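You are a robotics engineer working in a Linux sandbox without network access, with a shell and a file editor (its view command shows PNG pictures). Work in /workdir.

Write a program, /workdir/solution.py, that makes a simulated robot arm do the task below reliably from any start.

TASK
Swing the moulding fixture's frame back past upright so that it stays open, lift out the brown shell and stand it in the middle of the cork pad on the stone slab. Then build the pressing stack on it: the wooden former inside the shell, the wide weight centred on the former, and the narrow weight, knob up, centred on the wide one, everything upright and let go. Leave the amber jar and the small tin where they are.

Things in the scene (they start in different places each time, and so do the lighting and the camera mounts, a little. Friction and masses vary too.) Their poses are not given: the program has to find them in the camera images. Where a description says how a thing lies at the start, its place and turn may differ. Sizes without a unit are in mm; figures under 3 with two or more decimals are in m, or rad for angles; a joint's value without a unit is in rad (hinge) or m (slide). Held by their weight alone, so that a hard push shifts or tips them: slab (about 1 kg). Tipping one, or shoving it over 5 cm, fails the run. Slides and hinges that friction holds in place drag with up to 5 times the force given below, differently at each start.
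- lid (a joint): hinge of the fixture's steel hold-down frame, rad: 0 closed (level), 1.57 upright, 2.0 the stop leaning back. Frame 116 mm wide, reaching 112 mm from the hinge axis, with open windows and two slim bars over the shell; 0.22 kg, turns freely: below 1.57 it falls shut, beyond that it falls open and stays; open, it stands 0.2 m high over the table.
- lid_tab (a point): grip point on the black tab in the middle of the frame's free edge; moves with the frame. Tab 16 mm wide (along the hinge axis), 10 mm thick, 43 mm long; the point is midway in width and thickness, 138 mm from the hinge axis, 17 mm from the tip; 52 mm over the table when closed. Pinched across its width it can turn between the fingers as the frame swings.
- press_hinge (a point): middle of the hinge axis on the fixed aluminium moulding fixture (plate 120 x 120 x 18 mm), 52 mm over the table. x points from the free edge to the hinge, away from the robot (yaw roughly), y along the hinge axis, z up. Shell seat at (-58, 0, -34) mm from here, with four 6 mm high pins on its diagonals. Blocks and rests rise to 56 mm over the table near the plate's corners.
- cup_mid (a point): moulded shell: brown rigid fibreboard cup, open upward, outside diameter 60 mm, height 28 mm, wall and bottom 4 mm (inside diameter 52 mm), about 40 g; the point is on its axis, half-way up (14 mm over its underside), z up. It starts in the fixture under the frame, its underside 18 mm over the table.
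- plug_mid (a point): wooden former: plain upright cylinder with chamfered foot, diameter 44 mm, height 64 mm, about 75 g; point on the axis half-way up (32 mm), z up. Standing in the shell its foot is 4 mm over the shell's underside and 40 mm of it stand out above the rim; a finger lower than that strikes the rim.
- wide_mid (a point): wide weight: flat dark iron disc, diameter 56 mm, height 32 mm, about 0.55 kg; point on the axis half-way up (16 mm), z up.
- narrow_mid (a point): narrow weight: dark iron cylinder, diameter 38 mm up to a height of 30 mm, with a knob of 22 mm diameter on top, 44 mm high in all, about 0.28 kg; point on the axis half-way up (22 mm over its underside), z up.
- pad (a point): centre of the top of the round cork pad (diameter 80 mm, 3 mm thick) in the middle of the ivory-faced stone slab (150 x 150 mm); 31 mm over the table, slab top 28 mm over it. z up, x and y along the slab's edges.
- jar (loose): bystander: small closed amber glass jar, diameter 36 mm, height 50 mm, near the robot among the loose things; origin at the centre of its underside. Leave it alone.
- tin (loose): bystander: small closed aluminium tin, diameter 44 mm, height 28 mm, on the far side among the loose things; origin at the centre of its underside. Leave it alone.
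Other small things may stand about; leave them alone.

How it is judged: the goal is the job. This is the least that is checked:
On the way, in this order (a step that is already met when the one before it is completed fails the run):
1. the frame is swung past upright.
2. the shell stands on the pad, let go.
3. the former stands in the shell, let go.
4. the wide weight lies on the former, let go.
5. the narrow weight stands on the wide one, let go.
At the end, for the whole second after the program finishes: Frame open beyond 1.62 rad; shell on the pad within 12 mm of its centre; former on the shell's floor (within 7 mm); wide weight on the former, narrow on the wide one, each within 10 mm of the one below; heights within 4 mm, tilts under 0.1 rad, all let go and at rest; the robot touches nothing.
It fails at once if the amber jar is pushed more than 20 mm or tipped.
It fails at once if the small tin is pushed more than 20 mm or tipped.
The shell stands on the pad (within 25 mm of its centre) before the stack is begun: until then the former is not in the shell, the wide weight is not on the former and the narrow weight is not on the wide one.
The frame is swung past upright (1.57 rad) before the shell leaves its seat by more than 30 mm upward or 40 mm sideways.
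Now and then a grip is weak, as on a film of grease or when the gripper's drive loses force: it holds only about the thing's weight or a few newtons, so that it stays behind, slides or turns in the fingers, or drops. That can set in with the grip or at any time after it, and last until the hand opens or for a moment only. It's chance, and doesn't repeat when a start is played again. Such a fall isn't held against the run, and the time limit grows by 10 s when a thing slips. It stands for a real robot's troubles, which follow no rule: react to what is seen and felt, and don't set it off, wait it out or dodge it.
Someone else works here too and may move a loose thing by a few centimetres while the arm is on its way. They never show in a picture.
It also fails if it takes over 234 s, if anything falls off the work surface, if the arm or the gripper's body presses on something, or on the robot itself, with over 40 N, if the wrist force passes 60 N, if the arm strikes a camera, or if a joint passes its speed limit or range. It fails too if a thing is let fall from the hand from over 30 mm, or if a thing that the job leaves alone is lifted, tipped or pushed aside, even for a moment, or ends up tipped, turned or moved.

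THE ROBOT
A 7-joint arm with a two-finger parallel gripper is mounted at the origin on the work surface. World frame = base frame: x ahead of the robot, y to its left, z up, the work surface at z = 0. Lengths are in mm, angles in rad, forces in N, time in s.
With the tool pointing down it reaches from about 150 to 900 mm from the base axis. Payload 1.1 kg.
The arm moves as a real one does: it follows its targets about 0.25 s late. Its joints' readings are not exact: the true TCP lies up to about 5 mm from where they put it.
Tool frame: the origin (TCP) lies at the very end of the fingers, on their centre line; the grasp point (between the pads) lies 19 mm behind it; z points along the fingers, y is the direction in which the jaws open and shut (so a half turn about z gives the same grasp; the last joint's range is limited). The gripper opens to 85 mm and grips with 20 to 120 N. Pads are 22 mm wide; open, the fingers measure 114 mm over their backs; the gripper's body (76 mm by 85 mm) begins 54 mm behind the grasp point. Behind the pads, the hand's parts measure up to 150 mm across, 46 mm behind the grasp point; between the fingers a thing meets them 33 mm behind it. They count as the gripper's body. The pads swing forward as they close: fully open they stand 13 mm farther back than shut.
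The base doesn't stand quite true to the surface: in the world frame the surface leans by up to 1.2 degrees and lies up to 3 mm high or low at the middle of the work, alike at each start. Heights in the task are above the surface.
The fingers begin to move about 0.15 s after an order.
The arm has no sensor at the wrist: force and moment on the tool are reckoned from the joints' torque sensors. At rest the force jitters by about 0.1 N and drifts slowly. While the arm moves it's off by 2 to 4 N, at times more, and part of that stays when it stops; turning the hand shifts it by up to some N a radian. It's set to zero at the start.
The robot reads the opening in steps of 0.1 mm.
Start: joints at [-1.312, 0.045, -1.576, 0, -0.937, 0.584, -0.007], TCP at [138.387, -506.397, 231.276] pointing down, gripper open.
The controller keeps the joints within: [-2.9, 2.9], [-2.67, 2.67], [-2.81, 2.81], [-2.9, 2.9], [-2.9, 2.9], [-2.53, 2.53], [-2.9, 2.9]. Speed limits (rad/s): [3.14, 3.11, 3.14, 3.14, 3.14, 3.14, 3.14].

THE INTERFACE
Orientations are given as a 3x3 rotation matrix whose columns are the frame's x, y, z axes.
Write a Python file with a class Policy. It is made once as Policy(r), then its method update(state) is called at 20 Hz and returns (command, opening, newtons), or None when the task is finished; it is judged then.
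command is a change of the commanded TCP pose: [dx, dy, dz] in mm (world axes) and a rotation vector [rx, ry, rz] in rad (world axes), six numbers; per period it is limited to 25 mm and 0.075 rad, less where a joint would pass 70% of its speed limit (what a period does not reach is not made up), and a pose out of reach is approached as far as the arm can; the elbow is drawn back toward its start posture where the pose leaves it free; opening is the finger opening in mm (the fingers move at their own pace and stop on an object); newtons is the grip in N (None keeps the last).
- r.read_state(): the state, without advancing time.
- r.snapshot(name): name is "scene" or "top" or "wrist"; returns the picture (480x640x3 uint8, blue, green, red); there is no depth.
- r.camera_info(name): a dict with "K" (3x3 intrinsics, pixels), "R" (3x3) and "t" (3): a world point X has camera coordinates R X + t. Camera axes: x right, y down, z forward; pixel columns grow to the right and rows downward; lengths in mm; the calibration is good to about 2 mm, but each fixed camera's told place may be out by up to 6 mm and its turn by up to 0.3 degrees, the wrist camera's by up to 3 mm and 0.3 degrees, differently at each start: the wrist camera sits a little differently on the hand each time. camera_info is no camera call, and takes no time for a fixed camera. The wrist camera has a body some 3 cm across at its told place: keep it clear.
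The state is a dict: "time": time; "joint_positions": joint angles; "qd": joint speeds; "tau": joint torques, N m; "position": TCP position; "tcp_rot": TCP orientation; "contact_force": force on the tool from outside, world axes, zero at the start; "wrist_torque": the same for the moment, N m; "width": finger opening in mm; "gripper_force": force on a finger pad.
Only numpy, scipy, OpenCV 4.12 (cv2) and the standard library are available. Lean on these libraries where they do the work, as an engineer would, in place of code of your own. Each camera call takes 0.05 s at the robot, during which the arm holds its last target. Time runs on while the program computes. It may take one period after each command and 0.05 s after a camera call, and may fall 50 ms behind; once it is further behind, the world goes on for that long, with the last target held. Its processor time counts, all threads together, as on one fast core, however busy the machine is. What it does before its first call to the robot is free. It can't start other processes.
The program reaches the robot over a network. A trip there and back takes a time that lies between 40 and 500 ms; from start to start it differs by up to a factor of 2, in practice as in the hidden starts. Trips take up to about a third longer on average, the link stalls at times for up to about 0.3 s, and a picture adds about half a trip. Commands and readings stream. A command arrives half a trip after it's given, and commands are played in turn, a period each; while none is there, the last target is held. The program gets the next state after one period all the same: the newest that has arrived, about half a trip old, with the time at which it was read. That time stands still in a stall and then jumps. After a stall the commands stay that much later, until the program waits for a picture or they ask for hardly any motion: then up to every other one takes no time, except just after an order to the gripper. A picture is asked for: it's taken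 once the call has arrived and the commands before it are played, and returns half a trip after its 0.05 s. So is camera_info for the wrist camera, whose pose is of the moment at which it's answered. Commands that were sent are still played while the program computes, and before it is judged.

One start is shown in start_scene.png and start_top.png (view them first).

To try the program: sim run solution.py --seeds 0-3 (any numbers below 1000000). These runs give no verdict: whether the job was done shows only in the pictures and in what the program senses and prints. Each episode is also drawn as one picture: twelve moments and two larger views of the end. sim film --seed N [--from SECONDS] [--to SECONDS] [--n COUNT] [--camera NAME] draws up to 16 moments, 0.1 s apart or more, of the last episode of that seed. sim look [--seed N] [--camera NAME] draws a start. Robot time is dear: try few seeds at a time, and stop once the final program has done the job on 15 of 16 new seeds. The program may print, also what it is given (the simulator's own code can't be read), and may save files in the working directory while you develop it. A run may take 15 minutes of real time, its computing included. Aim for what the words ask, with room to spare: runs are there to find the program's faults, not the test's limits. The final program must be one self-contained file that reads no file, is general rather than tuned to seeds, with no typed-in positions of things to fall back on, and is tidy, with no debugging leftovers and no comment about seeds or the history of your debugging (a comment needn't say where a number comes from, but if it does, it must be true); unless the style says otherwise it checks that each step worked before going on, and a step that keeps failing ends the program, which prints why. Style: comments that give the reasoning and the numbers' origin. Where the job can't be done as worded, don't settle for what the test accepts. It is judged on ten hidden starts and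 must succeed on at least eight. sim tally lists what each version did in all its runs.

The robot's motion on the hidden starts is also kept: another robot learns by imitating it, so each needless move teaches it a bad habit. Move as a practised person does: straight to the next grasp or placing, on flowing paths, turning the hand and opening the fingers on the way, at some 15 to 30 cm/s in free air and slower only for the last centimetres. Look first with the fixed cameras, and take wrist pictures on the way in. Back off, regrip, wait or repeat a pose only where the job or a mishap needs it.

View /workdir/start_scene.png

View /workdir/start_top.png

```bash
cd /workdir; ls -la; sim --help; sim run --help; sim look --help; sim film --help; nproc; python3 -V
```

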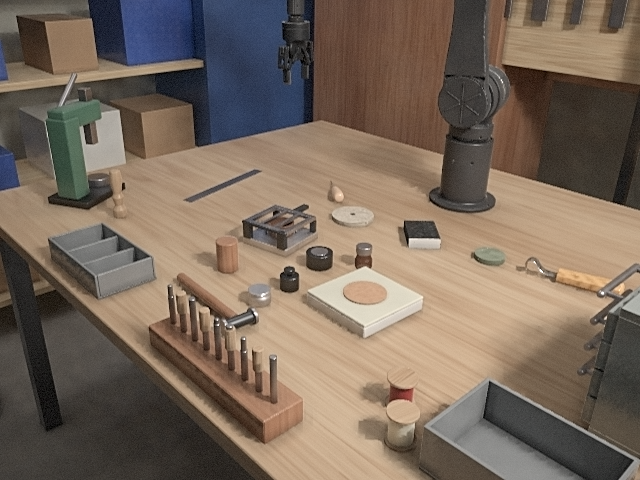

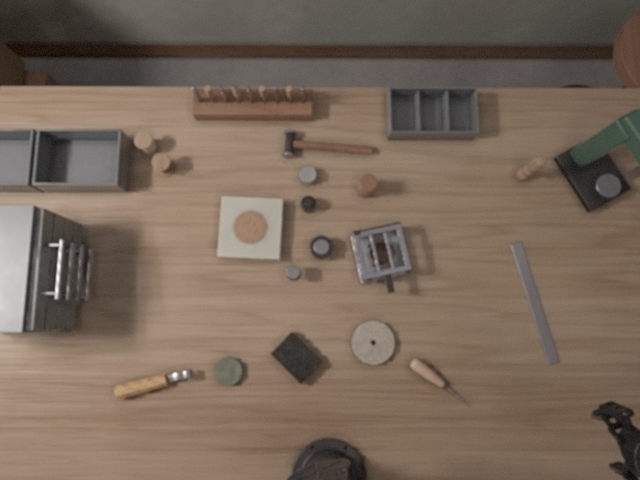

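```text
total 832
drwxr-xr-x  3 agent agent   4096 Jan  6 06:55 .
drwxr-xr-x 23 root  root    4096 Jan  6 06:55 ..
drwxr-xr-x  2 agent agent   4096 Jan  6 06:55 pics
-rw-r--r--  1 agent agent 479003 Jan  1  1970 start_scene.png
-rw-r--r--  1 agent agent 357906 Jan  1  1970 start_top.png
usage: sim [-h] {run,look,film,tally} ...

positional arguments:
  {run,look,film,tally}

options:
  -h, --help            show this help message and exit
usage: sim run [-h] [--seeds SEEDS] [--film] program

positional arguments:
  program

options:
  -h, --help     show this help message and exit
  --seeds SEEDS
  --film
usage: sim look [-h] [--seed SEED] [--camera CAMERA]

options:
  -h, --help       show this help message and exit
  --seed SEED
  --camera CAMERA
usage: sim film [-h] [--seed SEED] [--from START] [--to STOP] [--n N]
                [--camera CAMERA]

options:
  -h, --help       show this help message and exit
  --seed SEED
  --from START
  --to STOP
  --n N
  --camera CAMERA
4
Python 3.13.15
```

```bash
cd /workdir; mkdir -p d; cat > probe.py <<'E'
import numpy as np, cv2, pickle, time, os
class Policy:
    def __init__(s,r):
        s.r=r
        np.set_printoptions(precision=3,suppress=True)
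        st=r.read_state(); print(st)
        d={'st':st}
        for n in ('scene','top','wrist'):
            d[n]=(r.snapshot(n),r.camera_info(n)); print(n,d[n][1], r.read_state()['time'])
        i=len([f for f in os.listdir('d') if f.startswith('p')])
        pickle.dump(d,open(f'd/p{i}.pkl','wb'))
        print([a for a in dir(r)], os.getcwd())
    def update(s,st): return None
E
sim run probe.py --seeds 0; ls d pics; sim look --seed 1; sim look --seed 1 --camera top; ls pics
```

```text
seed 0: ran (2.63 s)
  peaks (forces smoothed over 0.04 s; joint_speed as a share of its limit): {'wrist_N': 0.03, 'joint_speed': 0.0}
  printed:
    {'time': 0.0, 'joint_positions': array([-1.312,  0.045, -1.576,  0.   , -0.937,  0.584, -0.007]), 'qd': array([-0.   , -0.   , -0.001,  0.   ,  0.   ,  0.001,  0.001]), 'tau': array([ -0.166, -22.149,  21.483,  -0.715,   1.61 ,  -0.022,   0.01 ]), 'position': array([ 138.317, -506.036,  230.622]), 'tcp_rot': array([[ 0.264, -0.965, -0.   ],
           [-0.965, -0.264,  0.001],
           [-0.001, -0.   , -1.   ]]), 'contact_force': array([0., 0., 0.]), 'wrist_torque': array([-0.002, -0.002, -0.004]), 'gripper_force': 0.0, 'width': 85.42799999999998}
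    scene {'K': array([[605.241,   0.   , 315.377],
           [  0.   , 605.241, 241.088],
           [  0.   ,   0.   ,   1.   ]]), 'R': array([[-0.73 ,  0.683,  0.024],
           [ 0.297,  0.348, -0.889],
           [-0.616, -0.642, -0.457]]), 't': array([ 353.228, -115.433, 1580.245])} 0.2667
    top {'K': array([[489.467,   0.   , 318.835],
           [  0.   , 489.467, 246.024],
           [  0.   ,   0.   ,   1.   ]]), 'R': array([[-0.007, -1.   , -0.019],
           [-0.988,  0.01 , -0.155],
           [ 0.155,  0.018, -0.988]]), 't': array([  18.458,  531.723, 1120.674])} 0.6417
    wrist {'K': array([[363.248,   0.   , 312.77 ],
           [  0.   , 363.248, 243.417],
           [  0.   ,   0.   ,   1.   ]]), 'R': array([[-0.965, -0.264,  0.001],
           [-0.254,  0.93 ,  0.264],
           [-0.07 ,  0.254, -0.965]]), 't': array([ -7.699, 471.733, 516.616])} 1.225
    ['PlanningError', '__class__', '__delattr__', '__dict__', '__dir__', '__doc__', '__eq__', '__format__', '__ge__', '__getattribute__', '__getstate__', '__gt__', '__hash__', '__init__', '__init_subclass__', '__le__', '__lt__', '__module__', '__ne__', '__new__', '__reduce__', '__reduce_ex__', '__repr__', '__setattr__', '__sizeof__', '__str__', '__subclasshook__', '__weakref__', 'camera_info', 'read_state', 'snapshot'] /workdir
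1 run
d:
p0.pkl

pics:
picture: /workdir/pics/look_1.png
picture: /workdir/pics/look_2.png
look_1.png
look_2.png
```

```bash
cd /workdir; sim run probe.py --seeds 1-11 | grep -E "^seed"; cat > v.py <<'E'
import pickle,cv2,numpy as np
np.set_printoptions(precision=3,suppress=True)
T=[];S=[]
for i in range(12):
    d=pickle.load(open(f'd/p{i}.pkl','rb'))
    for n in('scene','top'):
        c=d[n][1];print(i,n,-c['R'].T@c['t'],c['K'][0])
    c=d['wrist'][1];st=d['st'];print('   ',st['tcp_rot'].T@(-c['R'].T@c['t']-st['position']),(st['tcp_rot'].T@c['R'].T).ravel(),c['K'][0,0])
    T.append(cv2.resize(d['top'][0][130:340,170:470],None,fx=2,fy=2,interpolation=cv2.INTER_CUBIC))
    S.append(cv2.resize(d['scene'][0][160:370,170:470],None,fx=2,fy=2,interpolation=cv2.INTER_CUBIC))
g=lambda L:np.vstack([np.hstack(L[i:i+3]) for i in range(0,12,3)])
cv2.imwrite('t.png',g(T));cv2.imwrite('s.png',g(S));cv2.imwrite('w.png',d['wrist'][0])
E
python3 v.py
```

View /workdir/t.png

View /workdir/s.png

View /workdir/w.png

```text
seed 1: ran (2.58 s)
seed 2: ran (2.6 s)
seed 3: ran (2.57 s)
seed 4: ran (2.33 s)
seed 5: ran (2.37 s)
seed 6: ran (2.71 s)
seed 7: ran (2.84 s)
seed 8: ran (2.92 s)
seed 9: ran (3.0 s)
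seed 10: ran (3.13 s)
seed 11: ran (2.77 s)
0 scene [1265.445  812.732  611.05 ] [605.241   0.    315.377]
0 top [ 351.92    -6.691 1189.574] [489.467   0.    318.835]
    [  66.439    7.224 -143.468] [ 0.    -0.965 -0.262  1.     0.     0.001 -0.001 -0.262  0.965] 363.2479103451561
1 scene [1268.186  792.121  572.234] [605.241   0.    315.377]
1 top [ 334.443    3.441 1210.873] [489.467   0.    318.835]
    [  66.458    7.241 -143.515] [ 0.    -0.965 -0.262  1.     0.     0.001 -0.001 -0.262  0.965] 363.2479103451561
2 scene [1281.531  828.805  598.044] [605.241   0.    315.377]
2 top [ 335.504   -9.729 1213.987] [489.467   0.    318.835]
    [  66.452    7.26  -143.509] [ 0.    -0.965 -0.262  1.     0.     0.001 -0.001 -0.262  0.965] 363.2479103451561
3 scene [1283.96   803.72   597.878] [605.241   0.    315.377]
3 top [ 358.911    3.469 1217.061] [489.467   0.    318.835]
    [  66.447    7.251 -143.511] [ 0.    -0.965 -0.262  1.     0.     0.001 -0.001 -0.262  0.965] 363.2479103451561
4 scene [1284.734  819.184  596.924] [605.241   0.    315.377]
4 top [ 345.88    20.282 1216.518] [489.467   0.    318.835]
    [  66.462    7.273 -143.516] [ 0.    -0.965 -0.262  1.     0.     0.001 -0.001 -0.262  0.965] 363.2479103451561
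5 scene [1271.758  800.824  596.664] [605.241   0.    315.377]
5 top [ 344.384   15.468 1202.169] [489.467   0.    318.835]
    [  66.444    7.247 -143.492] [ 0.    -0.965 -0.262  1.     0.     0.001 -0.001 -0.262  0.965] 363.2479103451561
6 scene [1267.098  807.09   603.47 ] [605.241   0.    315.377]
6 top [ 371.554  -10.574 1204.   ] [489.467   0.    318.835]
    [  66.476    7.224 -143.5  ] [ 0.    -0.965 -0.262  1.     0.     0.001 -0.001 -0.262  0.965] 363.2479103451561
7 scene [1298.698  812.769  571.637] [605.241   0.    315.377]
7 top [ 366.39    11.989 1206.882] [489.467   0.    318.835]
    [  66.468    7.255 -143.537] [ 0.    -0.965 -0.262  1.     0.     0.001 -0.001 -0.262  0.965] 363.2479103451561
8 scene [1259.641  796.367  571.673] [605.241   0.    315.377]
8 top [ 331.217   -5.652 1194.701] [489.467   0.    318.835]
    [  66.451    7.221 -143.518] [ 0.    -0.965 -0.262  1.     0.     0.001 -0.001 -0.262  0.965] 363.2479103451561
9 scene [1272.954  820.327  583.909] [605.241   0.    315.377]
9 top [ 344.816    2.648 1215.535] [489.467   0.    318.835]
    [  66.462    7.285 -143.472] [ 0.    -0.965 -0.262  1.     0.     0.001 -0.001 -0.262  0.965] 363.2479103451561
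10 scene [1260.162  829.459  596.435] [605.241   0.    315.377]
10 top [ 341.419   -4.919 1221.246] [489.467   0.    318.835]
    [  66.469    7.253 -143.537] [ 0.    -0.965 -0.262  1.     0.     0.001 -0.001 -0.262  0.965] 363.2479103451561
11 scene [1268.581  817.968  595.266] [605.241   0.    315.377]
11 top [ 371.264   -6.488 1220.902] [489.467   0.    318.835]
    [  66.445    7.252 -143.526] [ 0.    -0.965 -0.262  1.     0.     0.001 -0.001 -0.262  0.965] 363.2479103451561
```

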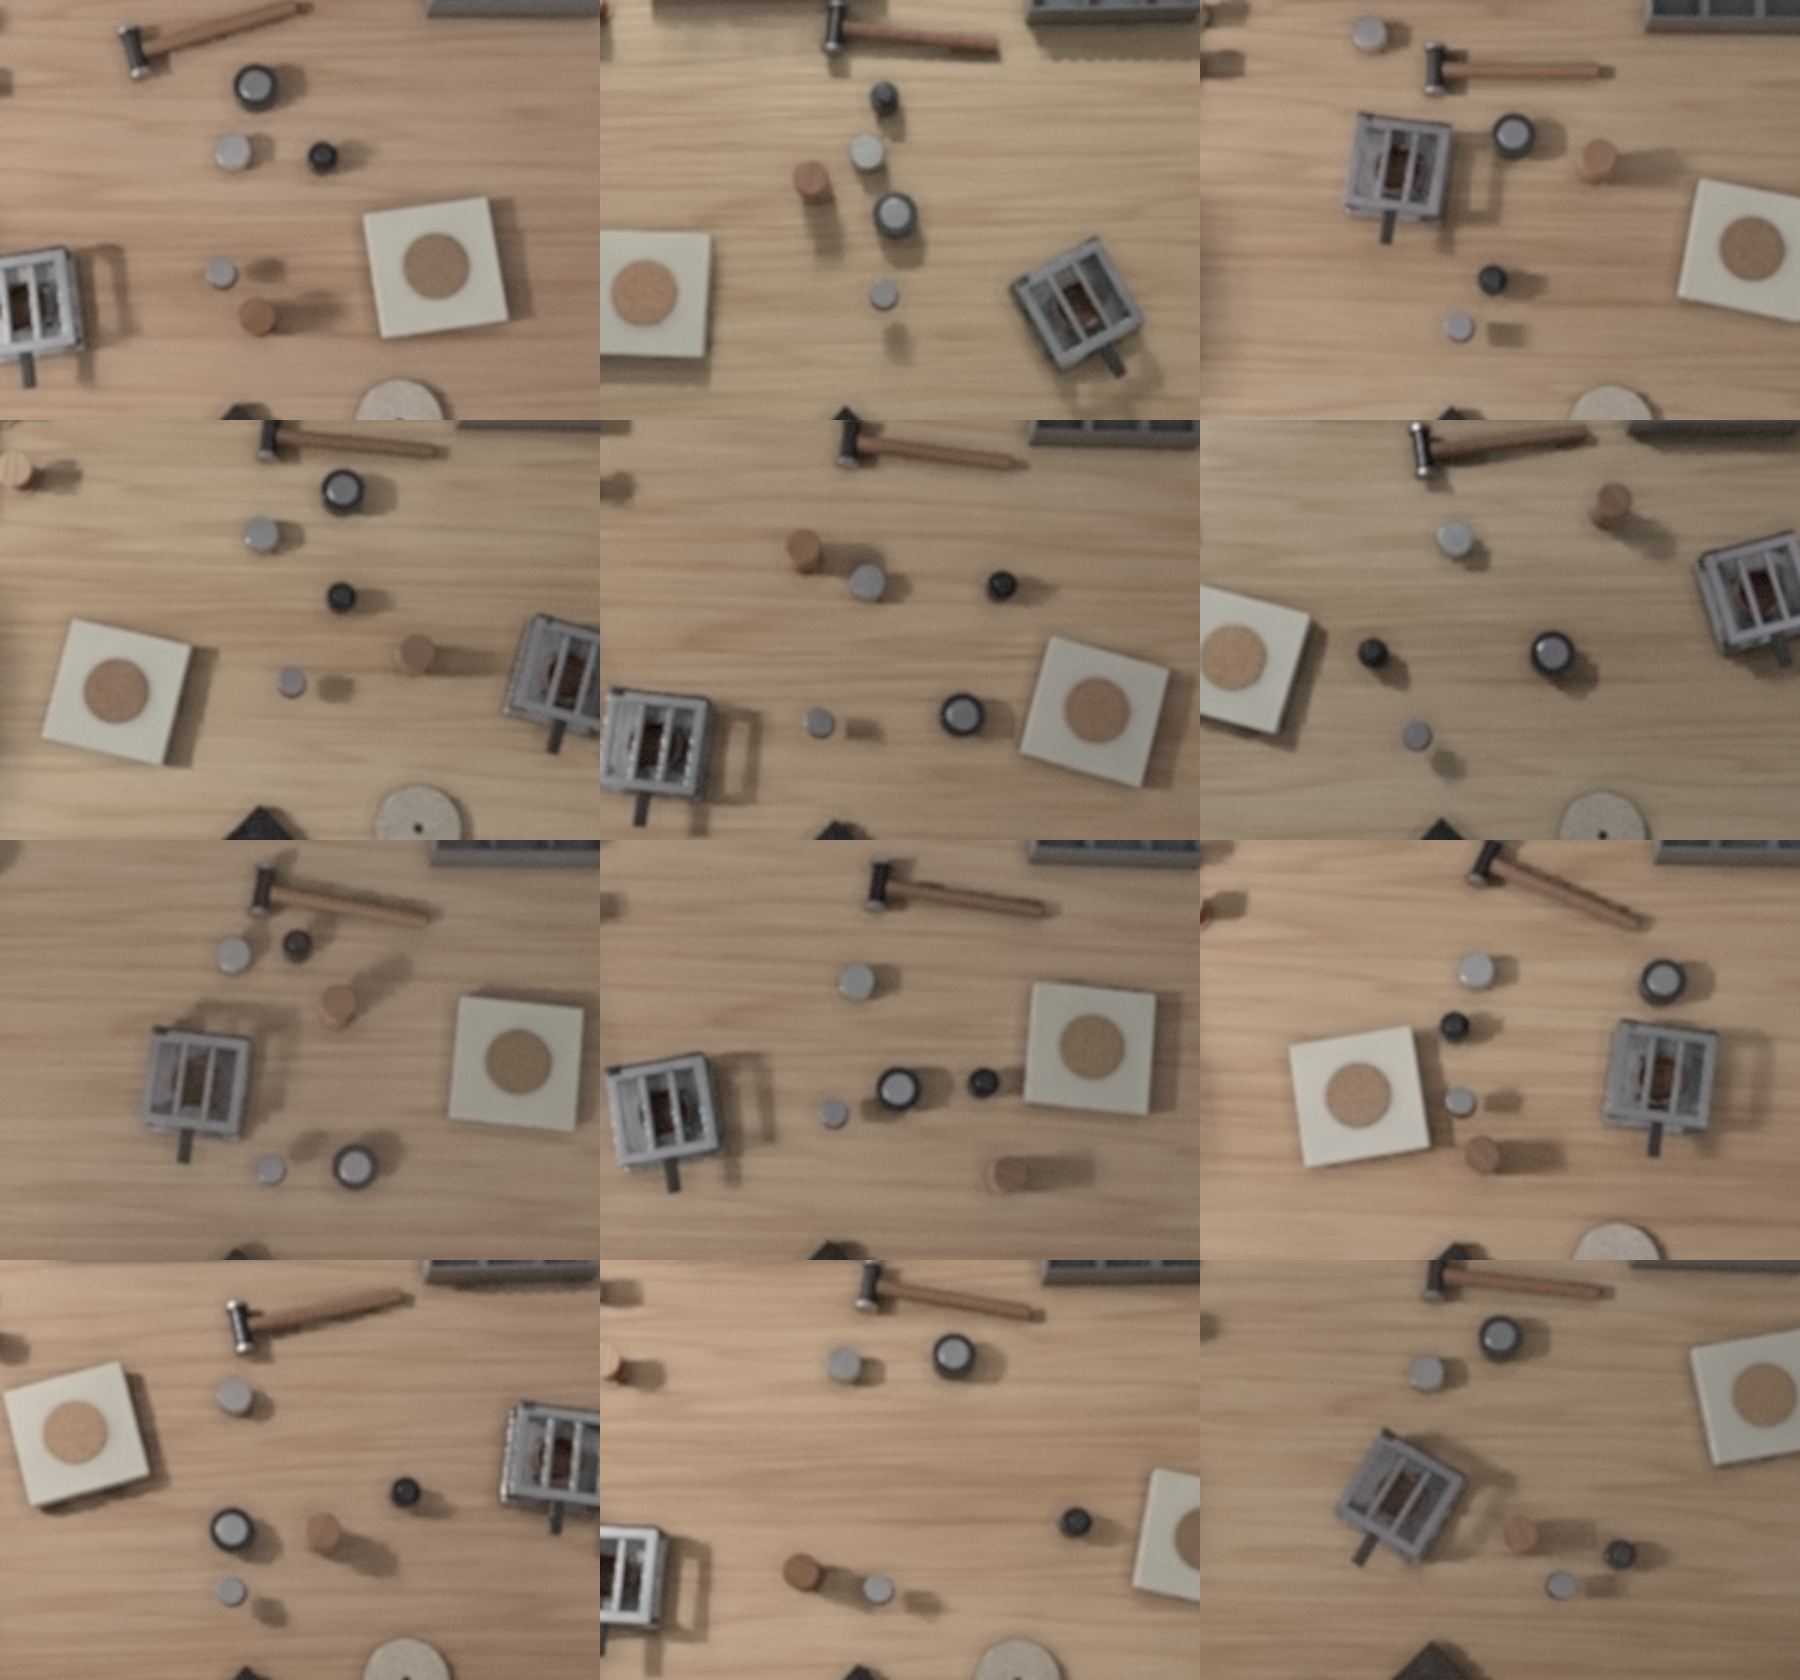

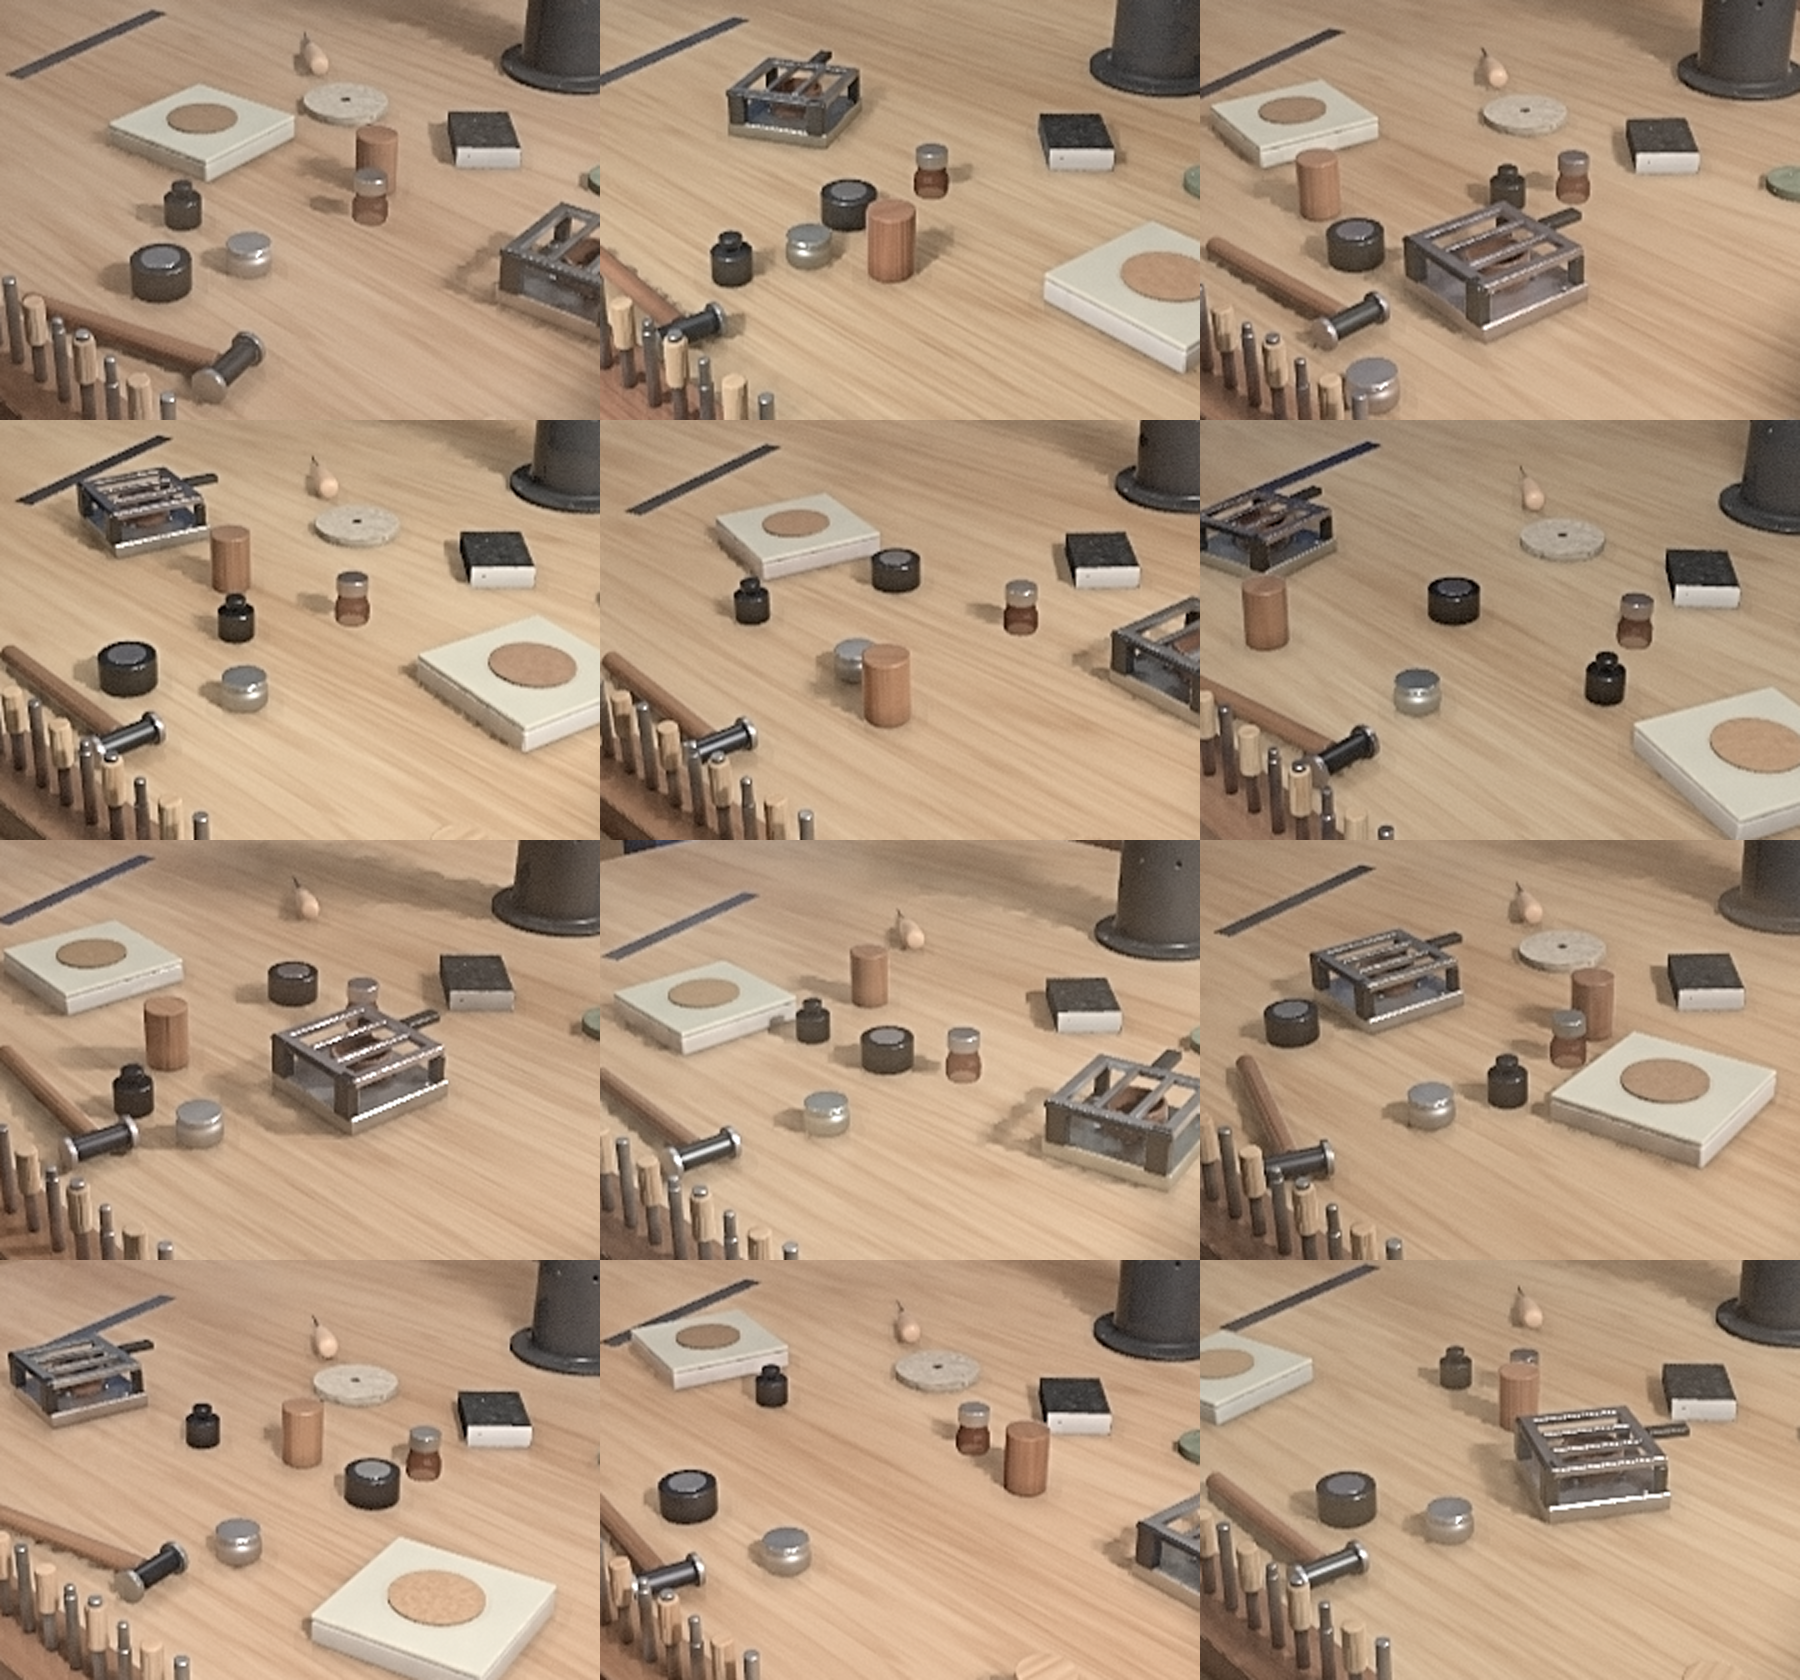

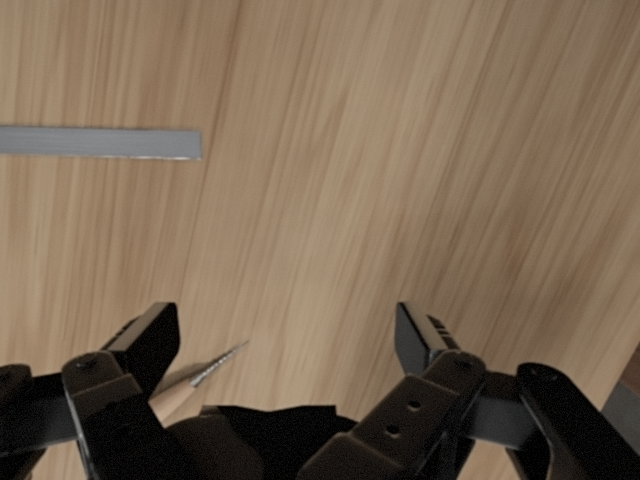

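```bash
cd /workdir; cat > probe2.py <<'E'
import numpy as np, cv2, pickle
from scipy.spatial.transform import Rotation as Ro
def back(c,u,v,z):
    o=-c['R'].T@c['t']; d=c['R'].T@np.linalg.solve(c['K'],[u,v,1]); return o+d*(z-o[2])/d[2]
def down(y): return np.array([[np.cos(y),np.sin(y),0],[np.sin(y),-np.cos(y),0],[0,0,-1]])
class Policy:
    def __init__(s,r):
        s.r=r; s.st=r.read_state(); s.p=s.st['position'].copy(); s.R=s.st['tcp_rot'].copy(); s.w=85; s.g=s.run(); s.log=[]; s.pics=[]
    def update(s,st):
        s.st=st; s.log.append((st,s.p.copy(),s.w))
        try: return next(s.g),s.w,20
        except StopIteration:
            pickle.dump((s.log,s.pics),open('d/e0.pkl','wb')); return None
    def go(s,p,R=None,v=200):
        R=s.R if R is None else R
        d=np.array(p)-s.p; rv=Ro.from_matrix(R@s.R.T).as_rotvec()
        n=int(max(np.linalg.norm(d)/v,np.linalg.norm(rv)/.7,.4)*20)+1
        u=np.linspace(0,1,n+1); u=3*u**2-2*u**3
        for k in np.diff(u):
            s.p=s.p+d*k; yield np.r_[d*k,rv*k]
        s.R=R
    def wait(s,n):
        for _ in range(n): yield np.zeros(6)
    def pic(s,n=10,name='wrist'):
        yield from s.wait(n)
        a=s.st; im=s.r.snapshot(name); b=s.r.read_state(); c=s.r.camera_info(name)
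        print(len(s.pics),a['time'],b['time'],s.r.read_state()['time'],np.round(b['position']-s.p,2))
        s.pics.append((im,c,b))
    def run(s):
        c=s.r.camera_info('top')
        fx=back(c,184,281.5,55); sl=back(c,388,263,31); wi=back(c,297.5,173.5,32); na=back(c,331,208.5,35); fo=back(c,298.5,288,64)
        print(fx,sl,wi,na,fo)
        yield from s.pic(1)
        yield from s.go(fx+[-70,0,130],down(0.1)); yield from s.pic()
        yield from s.go(fx+[-70,0,55]); yield from s.pic()
        yield from s.go(fx+[-70,0,55],down(1.2)); yield from s.pic()
        yield from s.go(fo+[0,0,50],down(0)); yield from s.pic()
        yield from s.go(wi+[0,0,70]); yield from s.pic()
        yield from s.go(na+[0,0,70]); yield from s.pic()
        yield from s.go(sl+[0,0,70]); yield from s.pic()
        for w in (70,55,40,20,0):
            s.w=w; yield from s.pic(16)
        yield from s.go([520,110,90]); yield from s.go([520,110,12]); yield from s.wait(10)
        f0=s.st['contact_force'][2]
        for i in range(150):
            if s.st['contact_force'][2]-f0>8: break
            s.p[2]-=.2; yield np.array([0,0,-.2,0,0,0])
        yield from s.wait(20)
        yield from s.go(s.p+[0,0,50]); yield from s.wait(10)
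E
sim run probe2.py --seeds 0; cat > v2.py <<'E'
import pickle,cv2,numpy as np
import matplotlib; matplotlib.use('Agg'); import matplotlib.pyplot as P
E
python3 v2.py; python3 - <<'E'
import pickle,cv2,numpy as np
np.set_printoptions(precision=2,suppress=True,linewidth=200)
log,pics=pickle.load(open('/workdir/d/e0.pkl','rb'))
I=[p[0] for p in pics]
cv2.imwrite('/workdir/w.png',np.vstack([np.hstack(I[i:i+3]) for i in (1,4,7,10)]))
for st,p,w in log[:90:3]+log[-150::2]: print(round(st['time'],2),p,st['position']-p,st['contact_force'],w,round(st['width'],1))
E
```

View /workdir/w.png

```text
seed 0: ran (36.35 s)
  peaks (forces smoothed over 0.04 s; joint_speed as a share of its limit): {'wrist_N': 29.45, 'joint_speed': 0.34}
  printed:
    [449.24047073 328.69652147  55.        ] [ 490.9827304  -150.15786718   31.        ] [713.9773348   64.97280666  32.        ] [624.3423322  -16.17186493  35.        ] [431.15050925  60.84813191  64.        ]
    0 0.0 0.3333 0.55 [ 0.01  0.05 -0.04]
    1 5.45 5.85 6.0583 [ 0.03 -0.48  0.7 ]
    2 7.0083 7.4 7.6083 [ 0.31 -0.2   1.28]
    3 9.7167 10.1167 10.325 [ 0.06 -0.4   0.55]
    4 12.5667 12.95 13.175 [-0.29  0.28  0.02]
    5 15.1167 15.5167 15.725 [-0.18 -0.28  1.  ]
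    6 16.8833 17.2667 17.4917 [ 0.46 -0.25  0.43]
    7 18.9417 19.3167 19.5417 [0.38 0.06 0.55]
    8 20.325 20.7167 20.9583 [-0.15 -0.3   0.43]
    9 21.7667 22.15 22.3667 [ 0.1  -0.38  0.73]
    10 23.1583 23.5583 23.8083 [ 0.22 -0.43  0.81]
    11 24.625 25.025 25.25 [ 0.06 -0.37  0.63]
    12 26.0667 26.4417 26.6667 [ 0.04 -0.36  0.63]
seed 0 drawn, picture: /workdir/pics/film_13_0.png
1 run
0.0 [ 138.32 -506.04  230.62] [0. 0. 0.] [0. 0. 0.] 85 85.4
0.64 [ 138.69 -504.76  230.55] [-0.4  -1.25  0.02] [-0.17 -0.33  0.07] 85 85.0
0.78 [ 140.56 -498.26  230.2 ] [-2.25 -7.73  0.4 ] [-0.24 -0.08 -0.12] 85 85.0
0.93 [ 143.93 -486.59  229.56] [ -5.64 -19.41   1.03] [-0.06 -0.22 -0.28] 85 85.0
1.08 [ 148.67 -470.17  228.66] [-10.23 -35.38   2.11] [-0.44 -0.84 -0.27] 85 85.0
1.24 [ 154.67 -449.38  227.53] [-14.44 -50.09   3.07] [-1.07 -0.43 -0.38] 85 85.0
1.38 [ 161.82 -424.62  226.17] [-18.44 -64.39   4.09] [-0.28  0.93 -1.85] 85 85.0
1.54 [ 169.99 -396.29  224.62] [-21.7  -76.39   4.99] [-1.28 -0.96 -1.  ] 85 85.0
1.69 [ 179.09 -364.78  222.9 ] [-24.9  -87.97   5.76] [-2.07 -0.7  -0.97] 85 85.0
1.84 [ 188.98 -330.49  221.03] [-27.78 -98.37   6.41] [-2.47 -0.2  -0.86] 85 85.0
2.0 [ 199.57 -293.83  219.02] [ -29.83 -105.97    6.95] [-2.63  0.24 -1.63] 85 85.0
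2.14 [ 210.72 -255.18  216.91] [ -32.47 -115.52    7.53] [-1.42  0.22 -1.22] 85 85.0
2.29 [ 222.33 -214.94  214.71] [ -34.21 -122.16    7.97] [-2.81 -0.02 -0.7 ] 85 85.0
2.45 [ 234.29 -173.51  212.45] [ -34.93 -125.47    8.18] [-2.66  0.25 -0.43] 85 85.0
2.6 [ 246.48 -131.29  210.14] [ -35.87 -129.49    8.4 ] [-2.76 -0.63 -1.33] 85 85.0
2.73 [258.78 -88.67 207.81] [ -37.77 -136.8     8.71] [-2.78 -0.9  -1.08] 85 85.0
2.9 [271.08 -46.05 205.48] [ -36.64 -133.96    8.49] [-2.74 -0.62 -0.67] 85 85.0
3.05 [283.27  -3.83 203.17] [ -36.56 -134.38    8.37] [-1.89 -1.44 -1.97] 85 85.0
3.2 [295.22  37.6  200.91] [ -36.23 -133.66    8.2 ] [-4.75 -0.54 -0.95] 85 85.0
3.34 [306.84  77.84 198.71] [ -37.01 -133.89    8.7 ] [-4.81 -1.21 -0.54] 85 85.0
3.5 [317.99 116.49 196.6 ] [ -38.41 -128.22    6.75] [-4.32 -0.34 -0.67] 85 85.0
3.65 [328.57 153.15 194.59] [ -37.96 -124.19    5.96] [-5.44 -0.11 -0.49] 85 85.0
3.79 [338.47 187.44 192.72] [ -37.14 -120.94    6.02] [-5.4  -1.93 -0.69] 85 85.0
3.92 [347.56 218.95 191.  ] [ -36.38 -118.14    6.05] [-6.82 -1.33 -0.43] 85 85.0
4.09 [355.74 247.28 189.45] [ -32.14 -105.18    5.59] [-5.86 -0.87 -0.82] 85 85.0
4.25 [362.89 272.04 188.1 ] [-28.58 -93.27   5.13] [-4.37 -1.81 -0.24] 85 85.0
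4.4 [368.89 292.83 186.96] [-25.67 -82.24   4.62] [-6.06 -2.65 -1.12] 85 85.0
4.53 [373.63 309.25 186.06] [-23.14 -72.94   4.17] [-5.96 -2.24 -0.78] 85 85.0
4.69 [377.   320.92 185.43] [-18.86 -57.57   3.4 ] [-5.76 -2.3   0.1 ] 85 85.0
4.83 [378.87 327.42 185.07] [-14.69 -43.41   2.8 ] [-6.13 -2.8  -0.7 ] 85 85.0
27.36 [506.3  -12.86  95.19] [ -14.51 -125.11    5.39] [-6.13 -4.39 -0.72] 0 0.0
27.46 [509.48  15.64  93.99] [ -16.6  -146.62    6.55] [-7.66 -3.54 -0.13] 0 0.0
27.55 [512.48  42.55  92.85] [ -17.48 -161.06    7.35] [-6.5  -3.08 -1.4 ] 0 0.0
27.66 [515.16  66.61  91.83] [ -17.37 -163.92    7.63] [-6.   -3.17 -0.4 ] 0 0.0
27.75 [517.38  86.54  90.99] [ -17.08 -162.17    7.6 ] [-6.29 -3.6   0.56] 0 0.0
27.85 [519.   101.08  90.38] [ -15.88 -150.43    7.49] [-7.72 -3.9   0.44] 0 0.0
27.96 [519.88 108.96  90.04] [ -14.45 -128.28    7.53] [-6.44 -3.   -0.15] 0 0.0
28.07 [520.   110.    87.33] [-13.1  -99.4    7.95] [-4.97 -2.46 -0.4 ] 0 0.0
28.15 [520.   110.    69.78] [-10.57 -77.4   24.32] [-5.79 -3.1  -1.66] 0 0.0
28.24 [520.   110.    44.53] [ -7.42 -55.11  48.72] [-6.09 -1.64 -1.7 ] 0 0.0
28.36 [520.   110.    21.84] [ -4.93 -31.16  70.37] [-6.62 -2.67 -0.04] 0 0.0
28.42 [520. 110.  12.] [ -4.08 -21.63  79.77] [-6.92 -2.18 -0.71] 0 0.0
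28.42 [520. 110.  12.] [ -4.08 -21.63  79.77] [-6.92 -2.18 -0.71] 0 0.0
28.42 [520. 110.  12.] [ -4.08 -21.63  79.77] [-6.92 -2.18 -0.71] 0 0.0
28.75 [520. 110.  12.] [ 3.58 -1.1  61.61] [-5.41 -2.51  2.01] 0 0.0
28.86 [520. 110.  12.] [ 2.1  -0.76 38.28] [-6.61 -3.39 -0.08] 0 0.0
28.97 [520. 110.  12.] [-0.59 -0.94 18.38] [-6.48 -2.06 -0.58] 0 0.0
29.06 [520.  110.   11.6] [-1.01 -0.79  8.85] [-6.51 -2.06 -1.15] 0 0.0
29.17 [520.  110.   11.2] [-0.33 -0.44  4.55] [-6.46 -2.98 -0.67] 0 0.0
29.27 [520.  110.   10.8] [ 0.32 -0.16  3.67] [-5.62 -2.66 -0.72] 0 0.0
29.35 [520.  110.   10.4] [ 0.54 -0.05  3.6 ] [-6.   -2.4   0.37] 0 0.0
29.46 [520. 110.  10.] [ 0.49 -0.05  3.33] [-5.95 -2.5  -1.04] 0 0.0
29.56 [520.  110.    9.6] [ 0.26 -0.05  3.01] [-6.97 -2.06 -0.48] 0 0.0
29.65 [520.  110.    9.2] [ 0.2  -0.09  2.87] [-5.97 -2.56 -1.59] 0 0.0
29.77 [520.  110.    8.8] [ 0.07 -0.12  2.66] [-5.75 -1.94 -0.92] 0 0.0
29.87 [520.  110.    8.4] [ 0.07 -0.12  2.62] [-6.27 -1.66 -0.14] 0 0.0
29.95 [520. 110.   8.] [ 0.03 -0.1   2.61] [-6.41 -1.61 -0.16] 0 0.0
30.06 [520.  110.    7.6] [ 0.01 -0.13  2.57] [-5.77 -2.35  0.02] 0 0.0
30.15 [520.  110.    7.2] [ 0.02 -0.12  2.59] [-5.71 -2.11  0.46] 0 0.0
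30.15 [520.  110.    6.8] [ 0.02 -0.12  2.99] [-5.71 -2.11  0.46] 0 0.0
30.36 [520.  110.    6.4] [ 0.06 -0.32  2.57] [-5.25 -2.33 -0.38] 0 0.0
30.46 [520. 110.   6.] [ 0.06 -0.34  2.6 ] [-4.85 -2.42  0.04] 0 0.0
30.55 [520.  110.    5.6] [ 0.02 -0.35  2.79] [-4.99 -2.8  -0.14] 0 0.0
30.66 [520.  110.    5.2] [ 0.07 -0.33  2.98] [-4.99 -2.6   0.32] 0 0.0
30.77 [520.  110.    4.8] [ 0.1  -0.34  3.09] [-5.68 -2.42  0.69] 0 0.0
30.86 [520.  110.    4.4] [ 0.12 -0.31  3.15] [-5.26 -2.36  0.96] 0 0.0
30.96 [520. 110.   4.] [ 0.07 -0.33  3.11] [-6.21 -2.81  0.94] 0 0.0
31.06 [520.  110.    3.6] [ 0.05 -0.31  3.13] [-5.73 -3.01  0.52] 0 0.0
31.17 [520.  110.    3.2] [ 0.03 -0.32  3.09] [-5.41 -2.67  0.67] 0 0.0
31.27 [520.  110.    2.8] [ 0.04 -0.33  3.1 ] [-4.72 -2.88 -0.44] 0 0.0
31.36 [520.  110.    2.4] [ 0.06 -0.32  3.13] [-5.15 -2.71  0.08] 0 0.0
31.44 [520. 110.   2.] [ 0.07 -0.33  3.2 ] [-5.17 -2.6  -0.08] 0 0.0
31.57 [520.  110.    1.6] [ 0.08 -0.35  3.1 ] [-6.02 -2.51  0.19] 0 0.0
31.66 [520.  110.    1.2] [ 0.09 -0.45  3.13] [-6.16 -2.69  0.27] 0 0.0
31.76 [520.  110.    0.8] [ 0.13 -0.44  3.17] [-6.31 -2.37  0.12] 0 0.0
31.82 [520.  110.    0.4] [ 0.1  -0.48  3.31] [-5.92 -2.6   0.72] 0 0.0
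31.82 [520. 110.  -0.] [ 0.1  -0.48  3.71] [-5.92 -2.6   0.72] 0 0.0
32.06 [520.  110.   -0.4] [ 0.1  -0.48  3.15] [-5.64 -2.15  0.56] 0 0.0
32.15 [520.  110.   -0.8] [ 0.07 -0.48  3.18] [-5.55 -2.77  0.43] 0 0.0
32.24 [520.  110.   -1.2] [ 0.11 -0.47  3.22] [-6.13 -2.37  0.06] 0 0.0
32.36 [520.  110.   -1.6] [ 0.11 -0.46  3.16] [-6.11 -1.88  0.64] 0 0.0
32.45 [520. 110.  -2.] [ 0.1  -0.49  3.2 ] [-5.9  -2.   -0.74] 0 0.0
32.57 [520.  110.   -2.4] [ 0.11 -0.47  3.13] [-6.03 -2.72 -0.21] 0 0.0
32.66 [520.  110.   -2.8] [ 0.07 -0.47  3.13] [-5.78 -3.72  0.13] 0 0.0
32.74 [520.  110.   -3.2] [ 0.12 -0.45  3.36] [-6.83 -2.25  4.95] 0 0.0
32.86 [520.  110.   -3.6] [ 0.1  -0.45  3.67] [-8.42 -2.24  9.02] 0 -0.0
32.95 [520.  110.   -3.6] [ 0.08 -0.47  3.65] [-9.04 -2.42 12.26] 0 -0.0
33.07 [520.  110.   -3.6] [ 0.11 -0.45  3.61] [-10.1   -2.21  16.82] 0 -0.0
33.17 [520.  110.   -3.6] [ 0.1  -0.42  3.58] [-10.7   -2.3   20.52] 0 0.0
33.24 [520.  110.   -3.6] [ 0.12 -0.45  3.58] [-11.22  -2.36  23.22] 0 0.0
33.37 [520.  110.   -3.6] [ 0.15 -0.44  3.57] [-12.07  -2.43  27.63] 0 0.0
33.47 [520.  110.   -3.6] [ 0.09 -0.45  3.54] [-12.44  -3.46  29.09] 0 0.0
33.56 [520.  110.   -3.6] [ 0.12 -0.4   3.54] [-12.27  -3.46  29.42] 0 0.0
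33.66 [520.  110.   -3.6] [ 0.14 -0.4   3.56] [-12.65  -3.44  29.39] 0 0.0
33.77 [520.  110.   -3.6] [ 0.13 -0.43  3.54] [-12.42  -3.3   29.55] 0 0.0
33.86 [520.  110.   -3.6] [ 0.07 -0.42  3.5 ] [-12.6   -3.42  29.69] 0 0.0
33.95 [520.   110.     2.71] [ 0.11 -0.42 -2.77] [-12.59  -3.37  29.8 ] 0 0.0
34.06 [520.   110.    17.25] [  0.09  -0.4  -17.33] [-12.27  -3.38  29.83] 0 0.0
34.17 [520.   110.    33.44] [  0.15  -0.41 -33.47] [-12.61  -3.48  29.62] 0 0.0
34.25 [520.   110.    44.69] [  0.16  -0.4  -44.71] [-12.61  -3.5   29.93] 0 0.0
34.37 [520.  110.   46.4] [  0.09  -0.4  -46.13] [-5.59 -3.52 -0.23] 0 -0.0
34.46 [520.  110.   46.4] [ -1.94  -0.81 -41.85] [-6.72 -1.95 -1.56] 0 0.0
34.56 [520.  110.   46.4] [ -3.15  -1.1  -28.99] [-6.34 -1.62 -0.65] 0 0.0
34.67 [520.  110.   46.4] [  0.08  -0.41 -12.9 ] [-6.12 -1.37  1.06] 0 0.0
34.77 [520.  110.   46.4] [ 1.14 -0.24 -4.52] [-5.88 -3.16 -1.34] 0 0.0
Traceback (most recent call last):
  File "/workdir/v2.py", line 2, in <module>
    import matplotlib; matplotlib.use('Agg'); import matplotlib.pyplot as P
    ^^^^^^^^^^^^^^^^^
ModuleNotFoundError: No module named 'matplotlib'
```

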